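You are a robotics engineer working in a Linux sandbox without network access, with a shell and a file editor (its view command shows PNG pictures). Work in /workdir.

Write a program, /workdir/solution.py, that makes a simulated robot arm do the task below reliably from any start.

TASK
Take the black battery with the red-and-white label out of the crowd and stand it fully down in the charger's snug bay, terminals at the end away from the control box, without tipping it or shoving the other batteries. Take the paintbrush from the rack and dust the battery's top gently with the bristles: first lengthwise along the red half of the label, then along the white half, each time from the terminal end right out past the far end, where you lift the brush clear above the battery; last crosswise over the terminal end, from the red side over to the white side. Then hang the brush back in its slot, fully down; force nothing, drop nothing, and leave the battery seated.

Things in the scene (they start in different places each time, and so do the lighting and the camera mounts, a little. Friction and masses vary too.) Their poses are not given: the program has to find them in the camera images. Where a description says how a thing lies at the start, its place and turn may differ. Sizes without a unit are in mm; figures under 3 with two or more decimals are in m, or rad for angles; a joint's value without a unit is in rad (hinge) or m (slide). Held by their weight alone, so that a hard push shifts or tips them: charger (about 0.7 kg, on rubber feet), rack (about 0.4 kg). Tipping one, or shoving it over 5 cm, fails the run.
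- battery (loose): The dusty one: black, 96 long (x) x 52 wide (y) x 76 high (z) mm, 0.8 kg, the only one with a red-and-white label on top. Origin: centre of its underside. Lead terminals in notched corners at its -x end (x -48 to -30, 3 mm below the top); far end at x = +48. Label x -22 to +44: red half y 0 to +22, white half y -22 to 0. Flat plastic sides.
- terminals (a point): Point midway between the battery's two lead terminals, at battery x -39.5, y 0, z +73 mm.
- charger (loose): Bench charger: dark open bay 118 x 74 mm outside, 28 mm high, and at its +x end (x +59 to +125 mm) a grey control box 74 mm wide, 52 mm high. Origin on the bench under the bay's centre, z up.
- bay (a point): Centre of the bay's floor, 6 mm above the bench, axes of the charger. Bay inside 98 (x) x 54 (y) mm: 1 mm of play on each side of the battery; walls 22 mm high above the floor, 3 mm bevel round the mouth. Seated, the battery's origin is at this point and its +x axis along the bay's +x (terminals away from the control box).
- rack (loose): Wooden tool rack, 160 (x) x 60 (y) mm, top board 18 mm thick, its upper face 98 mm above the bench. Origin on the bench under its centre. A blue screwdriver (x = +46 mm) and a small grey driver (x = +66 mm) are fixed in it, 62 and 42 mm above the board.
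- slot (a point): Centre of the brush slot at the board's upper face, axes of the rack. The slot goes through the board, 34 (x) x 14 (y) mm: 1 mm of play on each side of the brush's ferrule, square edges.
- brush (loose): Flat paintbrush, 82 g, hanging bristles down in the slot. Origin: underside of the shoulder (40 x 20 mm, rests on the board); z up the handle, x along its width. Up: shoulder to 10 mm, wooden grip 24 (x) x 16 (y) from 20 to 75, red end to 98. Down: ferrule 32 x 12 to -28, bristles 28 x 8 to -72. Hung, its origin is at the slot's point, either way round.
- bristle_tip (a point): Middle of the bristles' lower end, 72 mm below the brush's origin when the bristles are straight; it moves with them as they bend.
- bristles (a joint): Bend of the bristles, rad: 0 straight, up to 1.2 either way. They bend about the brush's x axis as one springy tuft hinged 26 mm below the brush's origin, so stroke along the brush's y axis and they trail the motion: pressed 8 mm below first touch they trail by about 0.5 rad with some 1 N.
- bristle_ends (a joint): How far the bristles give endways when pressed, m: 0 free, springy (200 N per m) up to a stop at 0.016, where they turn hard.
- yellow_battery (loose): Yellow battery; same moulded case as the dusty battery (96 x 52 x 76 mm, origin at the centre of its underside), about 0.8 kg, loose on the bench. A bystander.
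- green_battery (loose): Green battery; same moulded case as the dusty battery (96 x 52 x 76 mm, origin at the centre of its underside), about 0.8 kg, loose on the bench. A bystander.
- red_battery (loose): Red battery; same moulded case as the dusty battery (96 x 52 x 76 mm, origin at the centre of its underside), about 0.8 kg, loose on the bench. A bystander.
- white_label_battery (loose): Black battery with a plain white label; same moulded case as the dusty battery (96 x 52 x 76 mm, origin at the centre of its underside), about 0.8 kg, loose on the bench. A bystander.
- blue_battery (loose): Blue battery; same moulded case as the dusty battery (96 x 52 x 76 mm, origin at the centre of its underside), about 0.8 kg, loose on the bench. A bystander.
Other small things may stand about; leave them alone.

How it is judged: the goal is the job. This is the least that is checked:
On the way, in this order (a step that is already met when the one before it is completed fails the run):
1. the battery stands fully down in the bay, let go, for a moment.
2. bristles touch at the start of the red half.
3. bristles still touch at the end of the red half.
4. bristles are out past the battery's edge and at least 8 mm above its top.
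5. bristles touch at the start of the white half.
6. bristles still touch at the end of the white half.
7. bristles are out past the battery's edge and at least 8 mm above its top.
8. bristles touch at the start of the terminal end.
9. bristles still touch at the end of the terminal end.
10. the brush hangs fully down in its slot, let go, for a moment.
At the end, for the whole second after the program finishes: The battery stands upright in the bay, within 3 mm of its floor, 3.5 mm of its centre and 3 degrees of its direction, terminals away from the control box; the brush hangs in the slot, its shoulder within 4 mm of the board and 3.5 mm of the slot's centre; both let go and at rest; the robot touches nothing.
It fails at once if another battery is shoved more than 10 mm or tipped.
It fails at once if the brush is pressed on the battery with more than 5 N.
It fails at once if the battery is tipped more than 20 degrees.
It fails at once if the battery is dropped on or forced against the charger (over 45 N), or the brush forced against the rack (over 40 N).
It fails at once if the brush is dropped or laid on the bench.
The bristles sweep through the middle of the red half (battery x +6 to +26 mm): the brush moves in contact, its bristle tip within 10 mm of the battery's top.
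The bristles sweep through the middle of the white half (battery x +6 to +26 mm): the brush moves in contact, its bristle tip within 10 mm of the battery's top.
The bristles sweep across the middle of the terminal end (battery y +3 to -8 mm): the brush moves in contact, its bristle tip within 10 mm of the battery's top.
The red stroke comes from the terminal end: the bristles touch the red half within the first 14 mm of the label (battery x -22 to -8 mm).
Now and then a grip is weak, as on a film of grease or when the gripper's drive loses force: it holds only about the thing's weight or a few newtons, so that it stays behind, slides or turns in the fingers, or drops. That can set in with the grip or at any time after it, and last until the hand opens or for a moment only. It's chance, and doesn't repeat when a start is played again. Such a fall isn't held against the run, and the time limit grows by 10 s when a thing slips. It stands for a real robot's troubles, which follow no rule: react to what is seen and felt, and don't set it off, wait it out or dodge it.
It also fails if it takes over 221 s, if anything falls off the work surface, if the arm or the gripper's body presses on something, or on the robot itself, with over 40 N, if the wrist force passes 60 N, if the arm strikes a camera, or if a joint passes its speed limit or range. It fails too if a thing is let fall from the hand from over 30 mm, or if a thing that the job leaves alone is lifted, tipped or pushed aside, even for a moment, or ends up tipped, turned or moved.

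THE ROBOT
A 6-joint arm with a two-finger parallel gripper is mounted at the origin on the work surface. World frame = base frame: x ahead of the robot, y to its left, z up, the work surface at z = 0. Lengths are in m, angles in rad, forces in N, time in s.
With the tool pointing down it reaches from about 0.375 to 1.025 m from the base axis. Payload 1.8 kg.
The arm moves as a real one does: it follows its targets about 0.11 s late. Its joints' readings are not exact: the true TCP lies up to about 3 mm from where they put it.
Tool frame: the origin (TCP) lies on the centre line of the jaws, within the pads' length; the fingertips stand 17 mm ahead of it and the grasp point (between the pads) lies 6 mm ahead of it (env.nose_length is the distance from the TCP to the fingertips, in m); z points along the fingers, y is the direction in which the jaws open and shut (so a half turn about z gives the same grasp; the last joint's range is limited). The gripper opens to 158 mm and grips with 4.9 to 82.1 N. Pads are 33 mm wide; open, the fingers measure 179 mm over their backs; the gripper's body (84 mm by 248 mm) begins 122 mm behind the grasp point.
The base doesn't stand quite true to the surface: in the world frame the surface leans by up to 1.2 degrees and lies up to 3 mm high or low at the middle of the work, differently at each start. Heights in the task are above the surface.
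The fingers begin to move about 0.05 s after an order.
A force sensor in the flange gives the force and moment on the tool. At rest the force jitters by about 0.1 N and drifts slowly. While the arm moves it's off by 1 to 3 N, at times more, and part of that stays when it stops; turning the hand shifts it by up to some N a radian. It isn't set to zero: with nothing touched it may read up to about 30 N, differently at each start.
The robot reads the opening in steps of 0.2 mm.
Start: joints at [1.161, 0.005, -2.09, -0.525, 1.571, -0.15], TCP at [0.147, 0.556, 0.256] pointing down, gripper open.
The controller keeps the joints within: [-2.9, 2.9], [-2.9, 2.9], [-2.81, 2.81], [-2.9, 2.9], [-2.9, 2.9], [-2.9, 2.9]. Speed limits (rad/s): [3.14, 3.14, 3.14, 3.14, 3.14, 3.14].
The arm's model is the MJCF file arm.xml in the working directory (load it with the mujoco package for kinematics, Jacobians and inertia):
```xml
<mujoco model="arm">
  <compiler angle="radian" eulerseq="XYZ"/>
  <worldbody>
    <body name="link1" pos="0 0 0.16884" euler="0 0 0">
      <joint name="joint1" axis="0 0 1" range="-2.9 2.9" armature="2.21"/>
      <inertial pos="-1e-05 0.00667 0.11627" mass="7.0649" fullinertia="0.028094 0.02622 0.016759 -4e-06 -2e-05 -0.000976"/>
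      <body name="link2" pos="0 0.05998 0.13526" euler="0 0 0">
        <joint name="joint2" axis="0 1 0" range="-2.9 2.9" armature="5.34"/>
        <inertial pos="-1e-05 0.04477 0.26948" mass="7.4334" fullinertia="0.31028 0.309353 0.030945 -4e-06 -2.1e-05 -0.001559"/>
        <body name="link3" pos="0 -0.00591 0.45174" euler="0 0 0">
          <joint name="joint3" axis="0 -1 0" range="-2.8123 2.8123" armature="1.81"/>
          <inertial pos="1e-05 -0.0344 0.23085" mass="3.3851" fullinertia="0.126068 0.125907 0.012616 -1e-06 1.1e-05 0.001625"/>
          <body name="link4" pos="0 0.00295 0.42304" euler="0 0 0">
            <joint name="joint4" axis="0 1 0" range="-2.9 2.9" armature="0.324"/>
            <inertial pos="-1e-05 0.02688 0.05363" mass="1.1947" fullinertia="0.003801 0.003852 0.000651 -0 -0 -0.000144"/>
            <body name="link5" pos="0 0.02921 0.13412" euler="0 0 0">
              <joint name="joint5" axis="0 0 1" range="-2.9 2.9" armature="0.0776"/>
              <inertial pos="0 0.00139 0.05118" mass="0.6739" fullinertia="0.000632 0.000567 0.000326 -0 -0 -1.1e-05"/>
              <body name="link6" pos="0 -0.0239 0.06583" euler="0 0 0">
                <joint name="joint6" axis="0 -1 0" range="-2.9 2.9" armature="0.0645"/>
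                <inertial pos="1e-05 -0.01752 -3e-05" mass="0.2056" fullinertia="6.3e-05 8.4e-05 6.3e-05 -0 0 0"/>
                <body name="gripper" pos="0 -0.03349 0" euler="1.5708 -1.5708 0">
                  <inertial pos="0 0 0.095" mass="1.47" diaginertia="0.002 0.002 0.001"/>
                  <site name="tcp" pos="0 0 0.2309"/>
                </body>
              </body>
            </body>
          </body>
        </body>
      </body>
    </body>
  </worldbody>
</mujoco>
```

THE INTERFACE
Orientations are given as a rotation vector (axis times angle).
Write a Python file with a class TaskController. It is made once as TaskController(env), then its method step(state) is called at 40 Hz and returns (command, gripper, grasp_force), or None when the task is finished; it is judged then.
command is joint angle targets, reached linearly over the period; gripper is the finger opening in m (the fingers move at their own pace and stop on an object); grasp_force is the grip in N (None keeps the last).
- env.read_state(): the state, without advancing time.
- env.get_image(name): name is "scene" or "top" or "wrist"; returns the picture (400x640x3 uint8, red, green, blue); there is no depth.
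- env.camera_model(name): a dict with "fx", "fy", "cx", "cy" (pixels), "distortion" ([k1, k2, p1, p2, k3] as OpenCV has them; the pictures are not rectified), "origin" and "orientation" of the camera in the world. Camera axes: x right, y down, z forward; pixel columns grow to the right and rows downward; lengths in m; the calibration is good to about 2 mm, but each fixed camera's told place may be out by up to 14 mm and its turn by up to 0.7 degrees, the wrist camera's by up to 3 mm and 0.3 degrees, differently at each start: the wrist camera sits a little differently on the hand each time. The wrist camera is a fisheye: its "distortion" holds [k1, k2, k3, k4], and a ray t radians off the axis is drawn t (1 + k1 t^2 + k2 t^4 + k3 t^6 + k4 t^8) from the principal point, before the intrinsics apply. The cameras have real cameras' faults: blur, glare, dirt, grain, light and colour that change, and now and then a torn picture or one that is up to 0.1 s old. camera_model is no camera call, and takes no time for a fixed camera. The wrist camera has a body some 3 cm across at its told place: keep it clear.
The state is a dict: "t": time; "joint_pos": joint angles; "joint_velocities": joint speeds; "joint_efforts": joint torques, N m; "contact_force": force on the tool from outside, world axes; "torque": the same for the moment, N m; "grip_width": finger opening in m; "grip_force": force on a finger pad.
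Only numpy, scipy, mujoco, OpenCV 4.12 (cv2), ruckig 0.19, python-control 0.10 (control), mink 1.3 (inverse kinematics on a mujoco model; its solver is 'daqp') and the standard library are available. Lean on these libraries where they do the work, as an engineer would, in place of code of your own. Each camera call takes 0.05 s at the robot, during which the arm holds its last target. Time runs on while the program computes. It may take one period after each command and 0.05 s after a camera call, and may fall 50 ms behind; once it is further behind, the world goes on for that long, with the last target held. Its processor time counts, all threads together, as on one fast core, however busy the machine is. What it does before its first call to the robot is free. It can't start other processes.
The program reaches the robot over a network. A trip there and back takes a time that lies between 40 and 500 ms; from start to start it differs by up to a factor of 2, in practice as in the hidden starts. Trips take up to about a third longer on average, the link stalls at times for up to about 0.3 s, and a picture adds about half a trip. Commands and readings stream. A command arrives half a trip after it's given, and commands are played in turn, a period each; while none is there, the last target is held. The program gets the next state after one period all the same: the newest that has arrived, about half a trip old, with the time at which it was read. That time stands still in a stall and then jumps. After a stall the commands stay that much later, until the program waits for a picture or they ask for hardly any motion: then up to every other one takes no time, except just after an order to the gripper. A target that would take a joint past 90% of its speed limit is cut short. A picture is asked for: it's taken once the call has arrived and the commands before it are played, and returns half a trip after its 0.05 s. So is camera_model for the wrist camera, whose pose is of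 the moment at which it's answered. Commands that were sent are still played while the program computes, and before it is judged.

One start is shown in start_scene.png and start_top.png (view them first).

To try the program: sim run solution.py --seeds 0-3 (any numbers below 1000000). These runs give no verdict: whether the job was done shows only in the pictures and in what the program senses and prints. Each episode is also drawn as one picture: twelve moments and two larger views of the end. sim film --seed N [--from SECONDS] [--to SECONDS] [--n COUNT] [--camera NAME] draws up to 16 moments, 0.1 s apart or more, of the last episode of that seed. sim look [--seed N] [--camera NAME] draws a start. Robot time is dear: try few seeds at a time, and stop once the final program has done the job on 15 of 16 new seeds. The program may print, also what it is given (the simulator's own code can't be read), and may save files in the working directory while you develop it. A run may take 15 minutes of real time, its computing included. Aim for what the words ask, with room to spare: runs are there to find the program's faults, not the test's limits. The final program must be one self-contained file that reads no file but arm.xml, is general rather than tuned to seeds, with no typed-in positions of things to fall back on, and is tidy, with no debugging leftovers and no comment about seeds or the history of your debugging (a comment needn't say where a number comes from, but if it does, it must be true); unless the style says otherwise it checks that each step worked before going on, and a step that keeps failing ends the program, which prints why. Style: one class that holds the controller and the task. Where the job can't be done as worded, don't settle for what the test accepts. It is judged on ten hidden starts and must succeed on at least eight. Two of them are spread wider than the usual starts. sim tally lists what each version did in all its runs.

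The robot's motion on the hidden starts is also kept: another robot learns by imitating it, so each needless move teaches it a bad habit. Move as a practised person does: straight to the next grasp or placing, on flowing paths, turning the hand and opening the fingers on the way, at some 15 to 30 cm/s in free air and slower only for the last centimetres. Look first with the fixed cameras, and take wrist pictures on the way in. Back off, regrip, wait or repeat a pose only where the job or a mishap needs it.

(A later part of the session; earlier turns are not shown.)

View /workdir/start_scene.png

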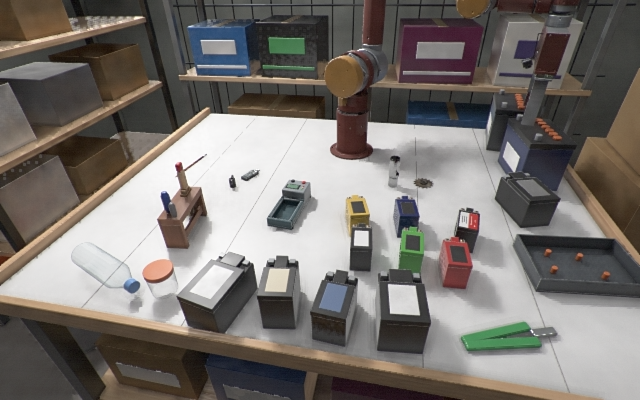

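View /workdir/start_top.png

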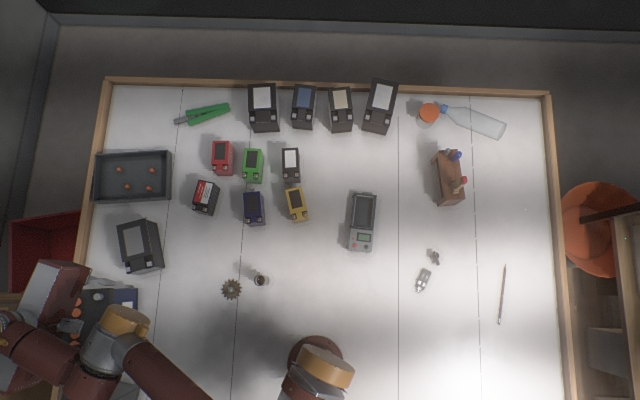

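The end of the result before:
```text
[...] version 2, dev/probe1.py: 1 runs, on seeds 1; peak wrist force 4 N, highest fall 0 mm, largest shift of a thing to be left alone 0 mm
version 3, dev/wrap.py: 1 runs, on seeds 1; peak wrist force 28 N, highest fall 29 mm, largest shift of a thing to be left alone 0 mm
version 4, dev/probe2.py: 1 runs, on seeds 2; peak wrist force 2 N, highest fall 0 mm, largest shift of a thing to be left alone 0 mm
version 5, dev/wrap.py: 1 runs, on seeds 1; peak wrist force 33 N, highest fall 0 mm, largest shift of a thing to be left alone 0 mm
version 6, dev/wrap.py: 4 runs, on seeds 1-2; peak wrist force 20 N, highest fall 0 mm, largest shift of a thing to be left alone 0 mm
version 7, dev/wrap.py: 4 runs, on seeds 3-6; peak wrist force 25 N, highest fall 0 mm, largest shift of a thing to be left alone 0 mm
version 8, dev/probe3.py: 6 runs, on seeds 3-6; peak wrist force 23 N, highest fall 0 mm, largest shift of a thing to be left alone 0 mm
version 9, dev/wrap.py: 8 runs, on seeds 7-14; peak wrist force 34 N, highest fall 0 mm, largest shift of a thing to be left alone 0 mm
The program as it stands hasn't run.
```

```bash
cd /workdir && cat -n solution.py | sed -n '714,748p;1000,1200p'; cat data/out.txt | cut -c1-200 | sed 's/np.float64//g; s/(forces smoothed.*limit)//' | grep -v drawn
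```

```text
   714	                    yield
   715	                return False
   716	        return True
   717	
   718	    def route(self, goal, width, lead=(), floor=0.0):
   719	        """Legs up, across and down to a hand transform, as low and as rounded as the scene allows.
   720	
   721	        `lead` holds legs that go first; the hand stays above `floor` while it crosses.
   722	        """
   723	        a, b = self.goal(lead[-1][0]) if lead else self.pose.copy(), self.goal(goal)
   724	        ends, lowest = np.array([a, b]), max(a[2], b[2], floor)
   725	        for height, blend in itertools.product(lowest + np.arange(6) * 0.025, (0.12, 0.06, 0.025, 0.005)):
   726	            a[2] = b[2] = height
   727	            legs = [*lead, (matrix(a), FREE_SPEED, blend), (matrix(b), FREE_SPEED, blend),
   728	                    (goal, FREE_SPEED, 0)]
   729	            path = self.path(legs)[::3]
   730	            aside = extent((path[:, None] - ends) * [1, 1, 0, 1, 1, 1]).min(1)
   731	            if lead:
   732	                aside[path[:, 2] < ends[0, 2]] = 0
   733	            if (path[aside > 4 * MM, 2] > floor - 0.015).all() and all(
   734	                    self.clearance(T, width, limit=0.012) >= 0.012 for T in matrix(path[aside > 2 * MM])):
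   735	                return legs
   736	        raise RuntimeError('there is no free path')
   737	
   738	    def clear_above(self, hand, width):
   739	        """The hand transform, raised if need be until nothing is near."""
   740	        while self.clearance(hand, width) < 0.015:
   741	            hand = shift(z=0.01) @ hand
   742	        return hand
   743	
   744	    def to_put(self, name, T):
   745	        """Hand transform that brings the held thing to T."""
   746	        return T @ np.linalg.inv(matrix(self.local(name)))
   747	
   748	    def close_on(self, name, size, grip):
  1000	            if not (yield from self.move((grasp @ shift(z=0.03), NEAR_SPEED, 0.02), (grasp, GENTLE_SPEED, 0),
  1001	                                         stop=self.bumped)):
  1002	                return False
  1003	            yield from self.wait(0.1)
  1004	        if (yield from self.close_on('brush', 0.016, 40.0)):
  1005	            return True
  1006	        yield from self.open_to(0.04)
  1007	        return False
  1008	
  1009	    def stroke_legs(self, landing, heading, length):
  1010	        """Glide down onto the battery, sweep out past its edge, and lift clear."""
  1011	        def hand(along, up, yaw):
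  1012	            x, y = (np.array(landing) + along * np.array(heading)) * MM
  1013	            return self.to_put('brush', self.where('battery') @ shift(x, y, BATTERY_TOP + BRISTLE_TIP + up, yaw))
  1014	
  1015	        across = np.arctan2(heading[1], heading[0]) + np.pi / 2
  1016	        yaw = min((across, across + np.pi), key=lambda yaw: abs(self.wrist_angle(hand(0, 0, yaw)) - 0.6))
  1017	        return [(hand(-26, 0.024, yaw), FREE_SPEED, 0.012), (hand(7, -self.press, yaw), GENTLE_SPEED, 0.012),
  1018	                (hand(length, -self.press, yaw), GENTLE_SPEED, 0.005), (hand(length, 0.024, yaw), NEAR_SPEED, 0.008)]
  1019	
  1020	    def brush_slipped(self):
  1021	        """Whether the last picture shows the brush shifted in the fingers; if so, believes that."""
  1022	        slide = self.brush_slide()
  1023	        print('slide', slide)
  1024	        if slide is not None and abs(slide) < 5 * MM:
  1025	            return False
  1026	        # Out of sight, the red end has gone up behind the gripper's body.
  1027	        self.local('brush')[2] -= -0.02 if slide is None else slide
  1028	        return True
  1029	
  1030	    def dust(self):
  1031	        """Draw the brush and make the strokes. Returns whether each was felt on the battery."""
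  1032	        here = matrix(self.pose)
  1033	        self.memory = self.hand
  1034	        draw = [(here @ shift(z=0.02), 0.05, 0.008), (here @ shift(z=0.088), NEAR_SPEED, 0.012)]
  1035	        legs = self.route(self.stroke_legs(*STROKES[0])[0][0], self.held_width, draw)
  1036	        if not (yield from self.move(*legs, stop=self.lost)):
  1037	            return False
  1038	        yield from self.look('battery')
  1039	        if self.lost() or self.brush_slipped():
  1040	            return False
  1041	        self.tare()
  1042	        to_top = np.linalg.inv(self.where('battery') @ shift(z=BATTERY_TOP))
  1043	        to_tip = matrix(self.local('brush')) @ shift(z=-BRISTLE_TIP)
  1044	        trace = []
  1045	
  1046	        def trouble():
  1047	            trace.append([*(to_top @ self.hand @ to_tip)[:3, 3], self.wrench[2]])
  1048	            return self.lost() or (trace[-1][2] < 0.015 and trace[-1][3] > 4)
  1049	
  1050	        legs = [leg for stroke in STROKES for leg in self.stroke_legs(*stroke)]
  1051	        if not (yield from self.move(*legs[:-1], stop=trouble)):
  1052	            return False
  1053	        x, y, z, force = np.transpose(trace)
  1054	        down, level = z < 0, np.median(force[z > 0.003])
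  1055	        zones = [(np.abs(x - 0.02) < 0.035) & (y > 0), (np.abs(x - 0.02) < 0.035) & (y < 0), (x < -0.03) & (np.abs(y) < 0.022)]
  1056	        print('strokes', level, [(round(force[down & zone].mean() - level, 2), round(z[down & zone].mean() * 1e3, 1)) for zone in zones], force.max())
  1057	        if all((down & zone).any() and force[down & zone].mean() > level + 0.25 for zone in zones):
  1058	            return True
  1059	        self.press = min(self.press + 3 * MM, 2 * PRESS)
  1060	        return False
  1061	
  1062	    def hang_brush(self):
  1063	        """Hang the brush in its slot and let go. Returns whether it had stayed put in the fingers."""
  1064	        if not self.lost():
  1065	            hover = self.to_put('brush', self.slot() @ shift(z=0.094))
  1066	            yield from self.move(*self.route(hover, self.held_width), stop=self.lost)
  1067	        if not self.lost():
  1068	            yield from self.look('rack')
  1069	        if self.lost():
  1070	            self.fell = True
  1071	            return False
  1072	        steady = not self.brush_slipped()
  1073	        print('vs memory', pose_of(np.linalg.inv(self.memory) @ self.to_put('brush', self.slot())) / MM_DEG)
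  1074	        self.tare()
  1075	        # Slowest where the brush may meet the board: with its ferrule and with its shoulder.
  1076	        margin = 0.003 if abs(self.local('brush')[2] + BRUSH_GRASP) < 0.004 else 0.008
  1077	        stages = [(0.078, 0.05), (0.028 + margin, 0.05), (0.028 - margin, 0.006), (margin, 0.035),
  1078	                  (-0.005 - margin, 0.006)]
  1079	        offsets = [np.array(offset) for offset in itertools.product((0, 1, -1, 2, -2), (0, 1, -1))]
  1080	        offset = offsets.pop(0)
  1081	        while True:
  1082	            height = yield from self.lower('brush', self.slot() @ shift(*offset * 1.4 * MM), stages, 2.5)
  1083	            print('brush height', height, self.wrench)
  1084	            if self.lost():
  1085	                self.fell = True
  1086	                return False
  1087	            if height is None:
  1088	                # A weak grip lets the brush slide up in the fingers instead of pressing.
  1089	                self.wrist_view()
  1090	                self.brush_slipped()
  1091	                height = (np.linalg.inv(self.slot()) @ self.where('brush'))[2, 3]
  1092	            if height < 0.003 + margin:
  1093	                break
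  1094	            if not offsets:
  1095	                raise RuntimeError('the brush does not go into the slot')
  1096	            side = yield from self.ease_off('brush', (0.016, 0.006), -0.028)
  1097	            print('side', side)
  1098	            aim = offset - side / max(np.abs(side).max(), 1e-6)
  1099	            offsets.sort(key=lambda other: np.linalg.norm(other - aim) + 0.3 * np.linalg.norm(other))
  1100	            offset = offsets.pop(0)
  1101	            stages = [(height + 1.5 * MM, 0.01), *(stage for stage in stages if stage[0] < height)]
  1102	        self.settle('brush', 'rack', pose_of(np.linalg.inv(self.where('rack')) @ self.slot()))
  1103	        yield from self.open_to(0.04)
  1104	        return steady
seed 7: ran (39.93 s, 1.43 s of it while the program computed)
  peaks : {'wrist_N': 10.92, 'joint_speed': 0.64}
  printed:
    TAG 221911.0393
      look t=4.6 battery 0.86 bench [ 2.24  0.55 -0.06]
      look t=9.5 battery 0.89 charger 0.78 bench [ 4.44  0.5  -0.37] battery [  1.14  -0.   -67.91  -0.18  -0.01 -90.02]
    battery height -0.0025287217814227566 [-2.74  0.28  4.65  0.28  0.75  0.06]
      look t=17.8 rack 0.97 bench [ 3.93  0.76 -0.56]
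    hung slide -0.0066479890361505565
      look t=22.8 battery 0.82 bench [ 3.97  0.75 -0.56]
    slide -0.0032413427263304467
    strokes -0.05533576090837884 [((1.33), (-5.4)), ((1.05), (-5.4)), ((1.17), (-5.7))] 1.9349130201225877
      look t=33.4 rack 1.00 bench [ 3.85  0.75 -0.6 ]
    slide -0.0012681510849965139
    vs memory [-1.    0.76 -0.1  -0.04  0.03 -0.39]
    brush height -2.554323329476138e-05 [-0.26  0.49  2.79  0.2   0.11  0.  ]
seed 8: ran (67.86 s, 1.62 s of it while the program computed)
  peaks : {'wrist_N': 33.48, 'joint_speed': 0.64}
  printed:
    TAG 221911.0393
      look t=4.8 battery 0.74 bench [ 0.78  0.13 -0.14]
      look t=9.4 battery 0.81 charger 0.79 bench [ 0.31  0.23 -0.31] battery [  0.28  -0.   -70.01  -0.    -0.   -90.03]
    battery height 0.009114617269295128 [-0.77  0.36  4.54  0.14  0.22  0.28]
    side [-0.2  -0.83]
    battery height 0.0038719719485720903 [-3.87  1.73  6.53  0.49  1.34  0.11]
      look t=16.9 rack 0.89 bench [ 1.9  -0.09  0.22]
    hung slide -0.008165891813366919
      look t=21.6 battery 0.74 bench [ 1.94 -0.12  0.2 ]
    slide -0.004520386413046885
    strokes -0.03799162106680942 [((0.79), (-5.3)), ((0.92), (-5.4)), ((0.88), (-5.4))] 1.5295238587176865
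      look t=32.0 rack 0.84 bench [ 2.06 -0.14  0.16]
    slide -0.0050009418237934155
    vs memory [-0.16  0.03 -4.96 -0.03 -0.01 -0.05]
    brush height 0.03275760375279299 [-0.51  0.51  2.61  0.16  0.15  0.  ]
    side [ 0.47 -0.65]
    brush height 0.0048751828818983795 [-0.6   0.16  2.93  0.16  0.16 -0.  ]
      look t=42.7 battery 0.69 bench [ 2.14 -0.17  0.16]
    slide -0.0020025033307447568
    strokes -0.18709227234512404 [((1.15), (-5.3)), ((1.4), (-5.3)), ((1.31), (-5.4))] 1.9852017918865474
      look t=53.1 rack 0.87 bench [ 2.16 -0.18  0.13]
    slide -0.002512886386516349
    vs memory [ 0.21 -0.84 -1.44 -0.07 -0.   -0.06]
    brush height 0.02929039205714952 [-0.67  0.42  2.81  0.2   0.17  0.  ]
    side [1.01 1.34]
    brush height 0.029307130154504077 [-0.5   0.27  3.24  0.24  0.21  0.01]
    side [-0.17  2.94]
    brush height 0.029323014617909413 [-1.14  0.94  3.77  0.4   0.3   0.01]
    side [0.42 2.07]
    brush height 0.029313241479834953 [-0.99  0.62  3.86  0.28  0.28  0.01]
    side [0.24 2.52]
    brush height 0.029328171141145387 [-2.07  0.61  3.41  0.39  0.58  0.01]
    side [0.62 2.76]
    brush height 0.0014025393123011931 [-1.77  0.93  3.38  0.4   0.45  0.01]
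seed 9: ran (3.18 s, 1.16 s of it while the program computed)
  peaks : {'wrist_N': 2.59, 'joint_speed': 0.01}
  printed:
    TAG 221910.9615
    Stopped: there is no room to grip the battery
seed 10: ran (41.79 s, 1.52 s of it while the program computed)
  peaks : {'wrist_N': 15.06, 'joint_speed': 0.66}
  printed:
    TAG 221910.9632
      look t=5.0 battery 0.82 bench [-0.99 -0.1   0.1 ]
      look t=9.9 battery 0.94 charger 0.91 bench [ 0.95 -0.18  0.18] battery [  0.27   0.01 -67.87  -0.17   0.01 -89.99]
    battery height 0.01726934197065281 [-2.01 -0.07  4.96  0.18  0.66  0.02]
    side [-1.14 -1.01]
    battery height -0.0005437561135097461 [-1.92 -0.58  5.29  0.26  0.96  0.05]
      look t=19.2 rack 1.00 bench [ 0.96 -0.03  0.26]
    hung slide -0.0026381866060221585
      look t=24.4 battery 0.80 bench [ 0.9  -0.02  0.22]
    slide -0.0017388276350810503
    strokes -0.12340515619206371 [((1.27), (-5.4)), ((0.9), (-5.4)), ((0.9), (-5.4))] 2.1818205815453027
      look t=35.3 rack 1.00 bench [ 0.89 -0.02  0.22]
    slide -0.00027253759211251266
    vs memory [-0.26  0.42 -0.1  -0.    0.02 -0.22]
    brush height 8.06042527338735e-05 [-0.52  1.08  3.5   0.34  0.12  0.01]
seed 11: ran (50.61 s, 1.62 s of it while the program computed)
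  peaks : {'wrist_N': 14.71, 'joint_speed': 0.69}
  printed:
    TAG 221917.5454
      look t=5.7 battery 0.83 bench [-2.94 -0.19 -0.27]
      look t=10.8 battery 0.86 charger 0.80 bench [-1.87 -0.37 -0.4 ] battery [  0.49  -0.01 -68.6   -0.2    0.02 -90.  ]
    battery height 0.000248870178262975 [-1.92  1.06  4.8   0.27  0.44 -0.01]
      look t=18.3 rack 0.91 bench [-1.58 -0.36 -0.49]
    hung slide -0.00716582603396455
      look t=23.0 battery 0.76 bench [-1.53 -0.35 -0.45]
    slide -0.00526617205724515
      look t=25.1 rack 0.92 bench [-1.6  -0.34 -0.52]
    slide -0.001008785031890485
    vs memory [-0.13 -0.19 -5.31  0.02 -0.02 -0.  ]
    brush height 0.005224419964074106 [-0.25  0.44  2.56  0.17  0.06 -0.  ]
      look t=34.2 battery 0.69 bench [-1.57 -0.35 -0.51]
    slide -0.0012646932296119897
    strokes -0.29084594938578157 [((1.2), (-5.3)), ((1.28), (-5.3)), ((1.04), (-5.5))] 1.6334269517253501
      look t=44.1 rack 0.91 bench [-1.58 -0.34 -0.58]
    slide -0.0025137081637899073
    vs memory [-0.12  0.66 -1.43  0.04 -0.    0.12]
    brush height 0.0013834421777494665 [-0.33  1.77  2.67  0.23  0.21 -0.  ]
seed 12: ran (53.33 s, 1.48 s of it while the program computed)
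  peaks : {'wrist_N': 13.68, 'joint_speed': 0.68}
  printed:
    TAG 221952.9806
      look t=5.0 battery 0.72 bench [ 1.52  0.36 -0.03]
      look t=9.7 battery 0.87 charger 0.84 bench [ 3.31 -0.15  0.  ] battery [ -1.06  -0.   -71.91  -0.6    0.01 -89.98]
    battery height 0.0009323012566691026 [-3.24  1.95  6.18  0.51  0.87 -0.03]
      look t=17.0 rack 0.81 bench [ 4.05 -0.27 -0.07]
    hung slide -0.010158808883783675
      look t=21.6 battery 0.72 bench [ 4.41 -0.39 -0.32]
    slide -0.007487110948768579
      look t=23.7 rack 0.81 bench [ 4.42 -0.39 -0.34]
    slide 0.0014589097802695395
    vs memory [-0.22 -0.72 -7.57 -0.05  0.   -0.23]
    brush height 0.007507079480608733 [-0.56  0.51  2.65  0.27  0.19 -0.02]
      look t=32.1 battery 0.68 bench [ 4.46 -0.43 -0.44]
    slide -0.0020201777753680967
    strokes -0.21852382470228848 [((0.87), (-5.4)), ((0.9), (-5.4)), ((0.89), (-5.3))] 1.512181307382117
      look t=42.3 rack 0.80 bench [ 4.48 -0.43 -0.46]
    slide -0.0010153468673160077
    vs memory [ 0.72  0.48 -2.09  0.04 -0.   -0.06]
    brush height 0.029781784505390055 [-1.3   1.1   2.55  0.19  0.18 -0.01]
    side [ 3.26 -2.24]
    brush height 0.0019246951494284736 [-1.14  0.89  2.7   0.14  0.19 -0.01]
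seed 13: ran (66.29 s, 2.05 s of it while the program computed)
  peaks : {'wrist_N': 15.84, 'joint_speed': 0.67}
  printed:
    TAG 221953.3642
      look t=4.8 battery 0.82 bench [ 0.11 -0.04 -0.06]
      look t=9.4 battery 0.85 bench [0.88 0.13 0.11]
      look t=14.1 battery 0.91 charger 0.99 bench [ 1.99  0.13 -0.13] battery [ -0.67  -0.01 -67.83  -0.1    0.02 -90.02]
    battery height 0.0008004975454337952 [-2.17 -0.58  5.85  0.04  0.98  0.05]
      look t=20.8 rack 1.00 bench [2.59 0.14 0.31]
    hung slide -0.0061530583416942695
      look t=25.6 battery 0.78 bench [2.73 0.13 0.36]
    slide -0.006028704146989932
      look t=27.6 rack 1.00 bench [2.81 0.13 0.45]
    slide 0.0029677054821294962
    vs memory [-1.21 -0.47 -6.09 -0.05  0.03 -0.15]
    brush height 0.033952321671048016 [-0.72  0.13  3.27  0.16  0.18 -0.  ]
    side [0.34 1.03]
    brush height 0.03395291112647236 [-0.42 -0.08  3.09  0.13  0.16  0.01]
    side [0.37 3.51]
    brush height 0.03402214209377376 [-0.5   0.25  3.05  0.13  0.15 -0.01]
    side [0.01 0.34]
    brush height 0.034004274127996253 [-0.93  0.19  2.54  0.13  0.15 -0.  ]
    side [0.65 0.85]
    brush height 0.03393264731835091 [-0.38 -0.14  2.85  0.14  0.2  -0.  ]
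    side [-0.16 -0.24]
    brush height 0.006082237476889227 [-0.58  0.33  2.58  0.19  0.2  -0.01]
      look t=44.7 battery 0.74 bench [2.96 0.11 0.45]
    slide -0.001748217722969412
    strokes -0.06122167153288682 [((1.48), (-5.3)), ((1.46), (-5.3)), ((1.26), (-5.1))] 2.153668992389859
      look t=55.0 rack 1.00 bench [3.03 0.11 0.5 ]
    slide 0.0012225703118778606
    vs memory [ 0.1  -0.94 -1.7  -0.02 -0.02 -0.1 ]
    brush height 0.02943851543052424 [-0.17  0.44  2.89  0.14  0.1   0.  ]
    side [-0.08  0.49]
    brush height 0.02948816017439894 [-0.38  0.69  2.99  0.21  0.11 -0.01]
    side [0.7  0.74]
    brush height 0.029531022048753616 [-0.29  0.19  2.75  0.14  0.13 -0.01]
    side [-0.21 -0.48]
    brush height 0.0016870399628540617 [-0.57  0.49  3.07  0.2   0.18  0.  ]
seed 14: ran (46.59 s, 1.69 s of it while the program computed)
  peaks : {'wrist_N': 10.69, 'joint_speed': 0.78}
  printed:
    TAG 221969.3514
      look t=4.2 battery 0.90 bench [-1.75 -0.49  0.02]
      look t=8.8 battery 0.91 charger 0.82 bench [ 0.23 -0.57 -0.03] battery [ -0.05  -0.01 -68.39  -0.18  -0.   -90.04]
    battery height 0.0008135029524477134 [-3.2   2.25  6.8   0.64  0.86  0.09]
      look t=15.8 rack 0.95 bench [ 0.77 -0.52 -0.01]
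    hung slide -0.01065526468950419
      look t=20.4 battery 0.72 bench [ 1.07 -0.56 -0.01]
    slide -0.009489855882335061
      look t=22.3 rack 0.83 bench [ 1.09 -0.55 -0.02]
    slide 0.0017114987649403625
    vs memory [-1.03 -0.05 -9.54 -0.06 -0.   -0.08]
    brush height 0.009380873488415445 [-1.31  0.24  3.17  0.22  0.28  0.01]
      look t=30.4 battery 0.73 bench [ 1.34 -0.6  -0.1 ]
    slide -0.0032273349439094815
    strokes 0.22460615458180078 [((1.17), (-5.4)), ((1.48), (-5.4)), ((1.37), (-5.3))] 2.4150289430104372
      look t=40.5 rack 0.83 bench [ 1.32 -0.56 -0.18]
    slide -0.001274892819978678
    vs memory [ 1.16 -1.02 -2.63  0.01 -0.05  0.25]
    brush height 0.0025978357642780364 [-1.08 -0.26  2.8   0.14  0.37  0.01]
8 run
```

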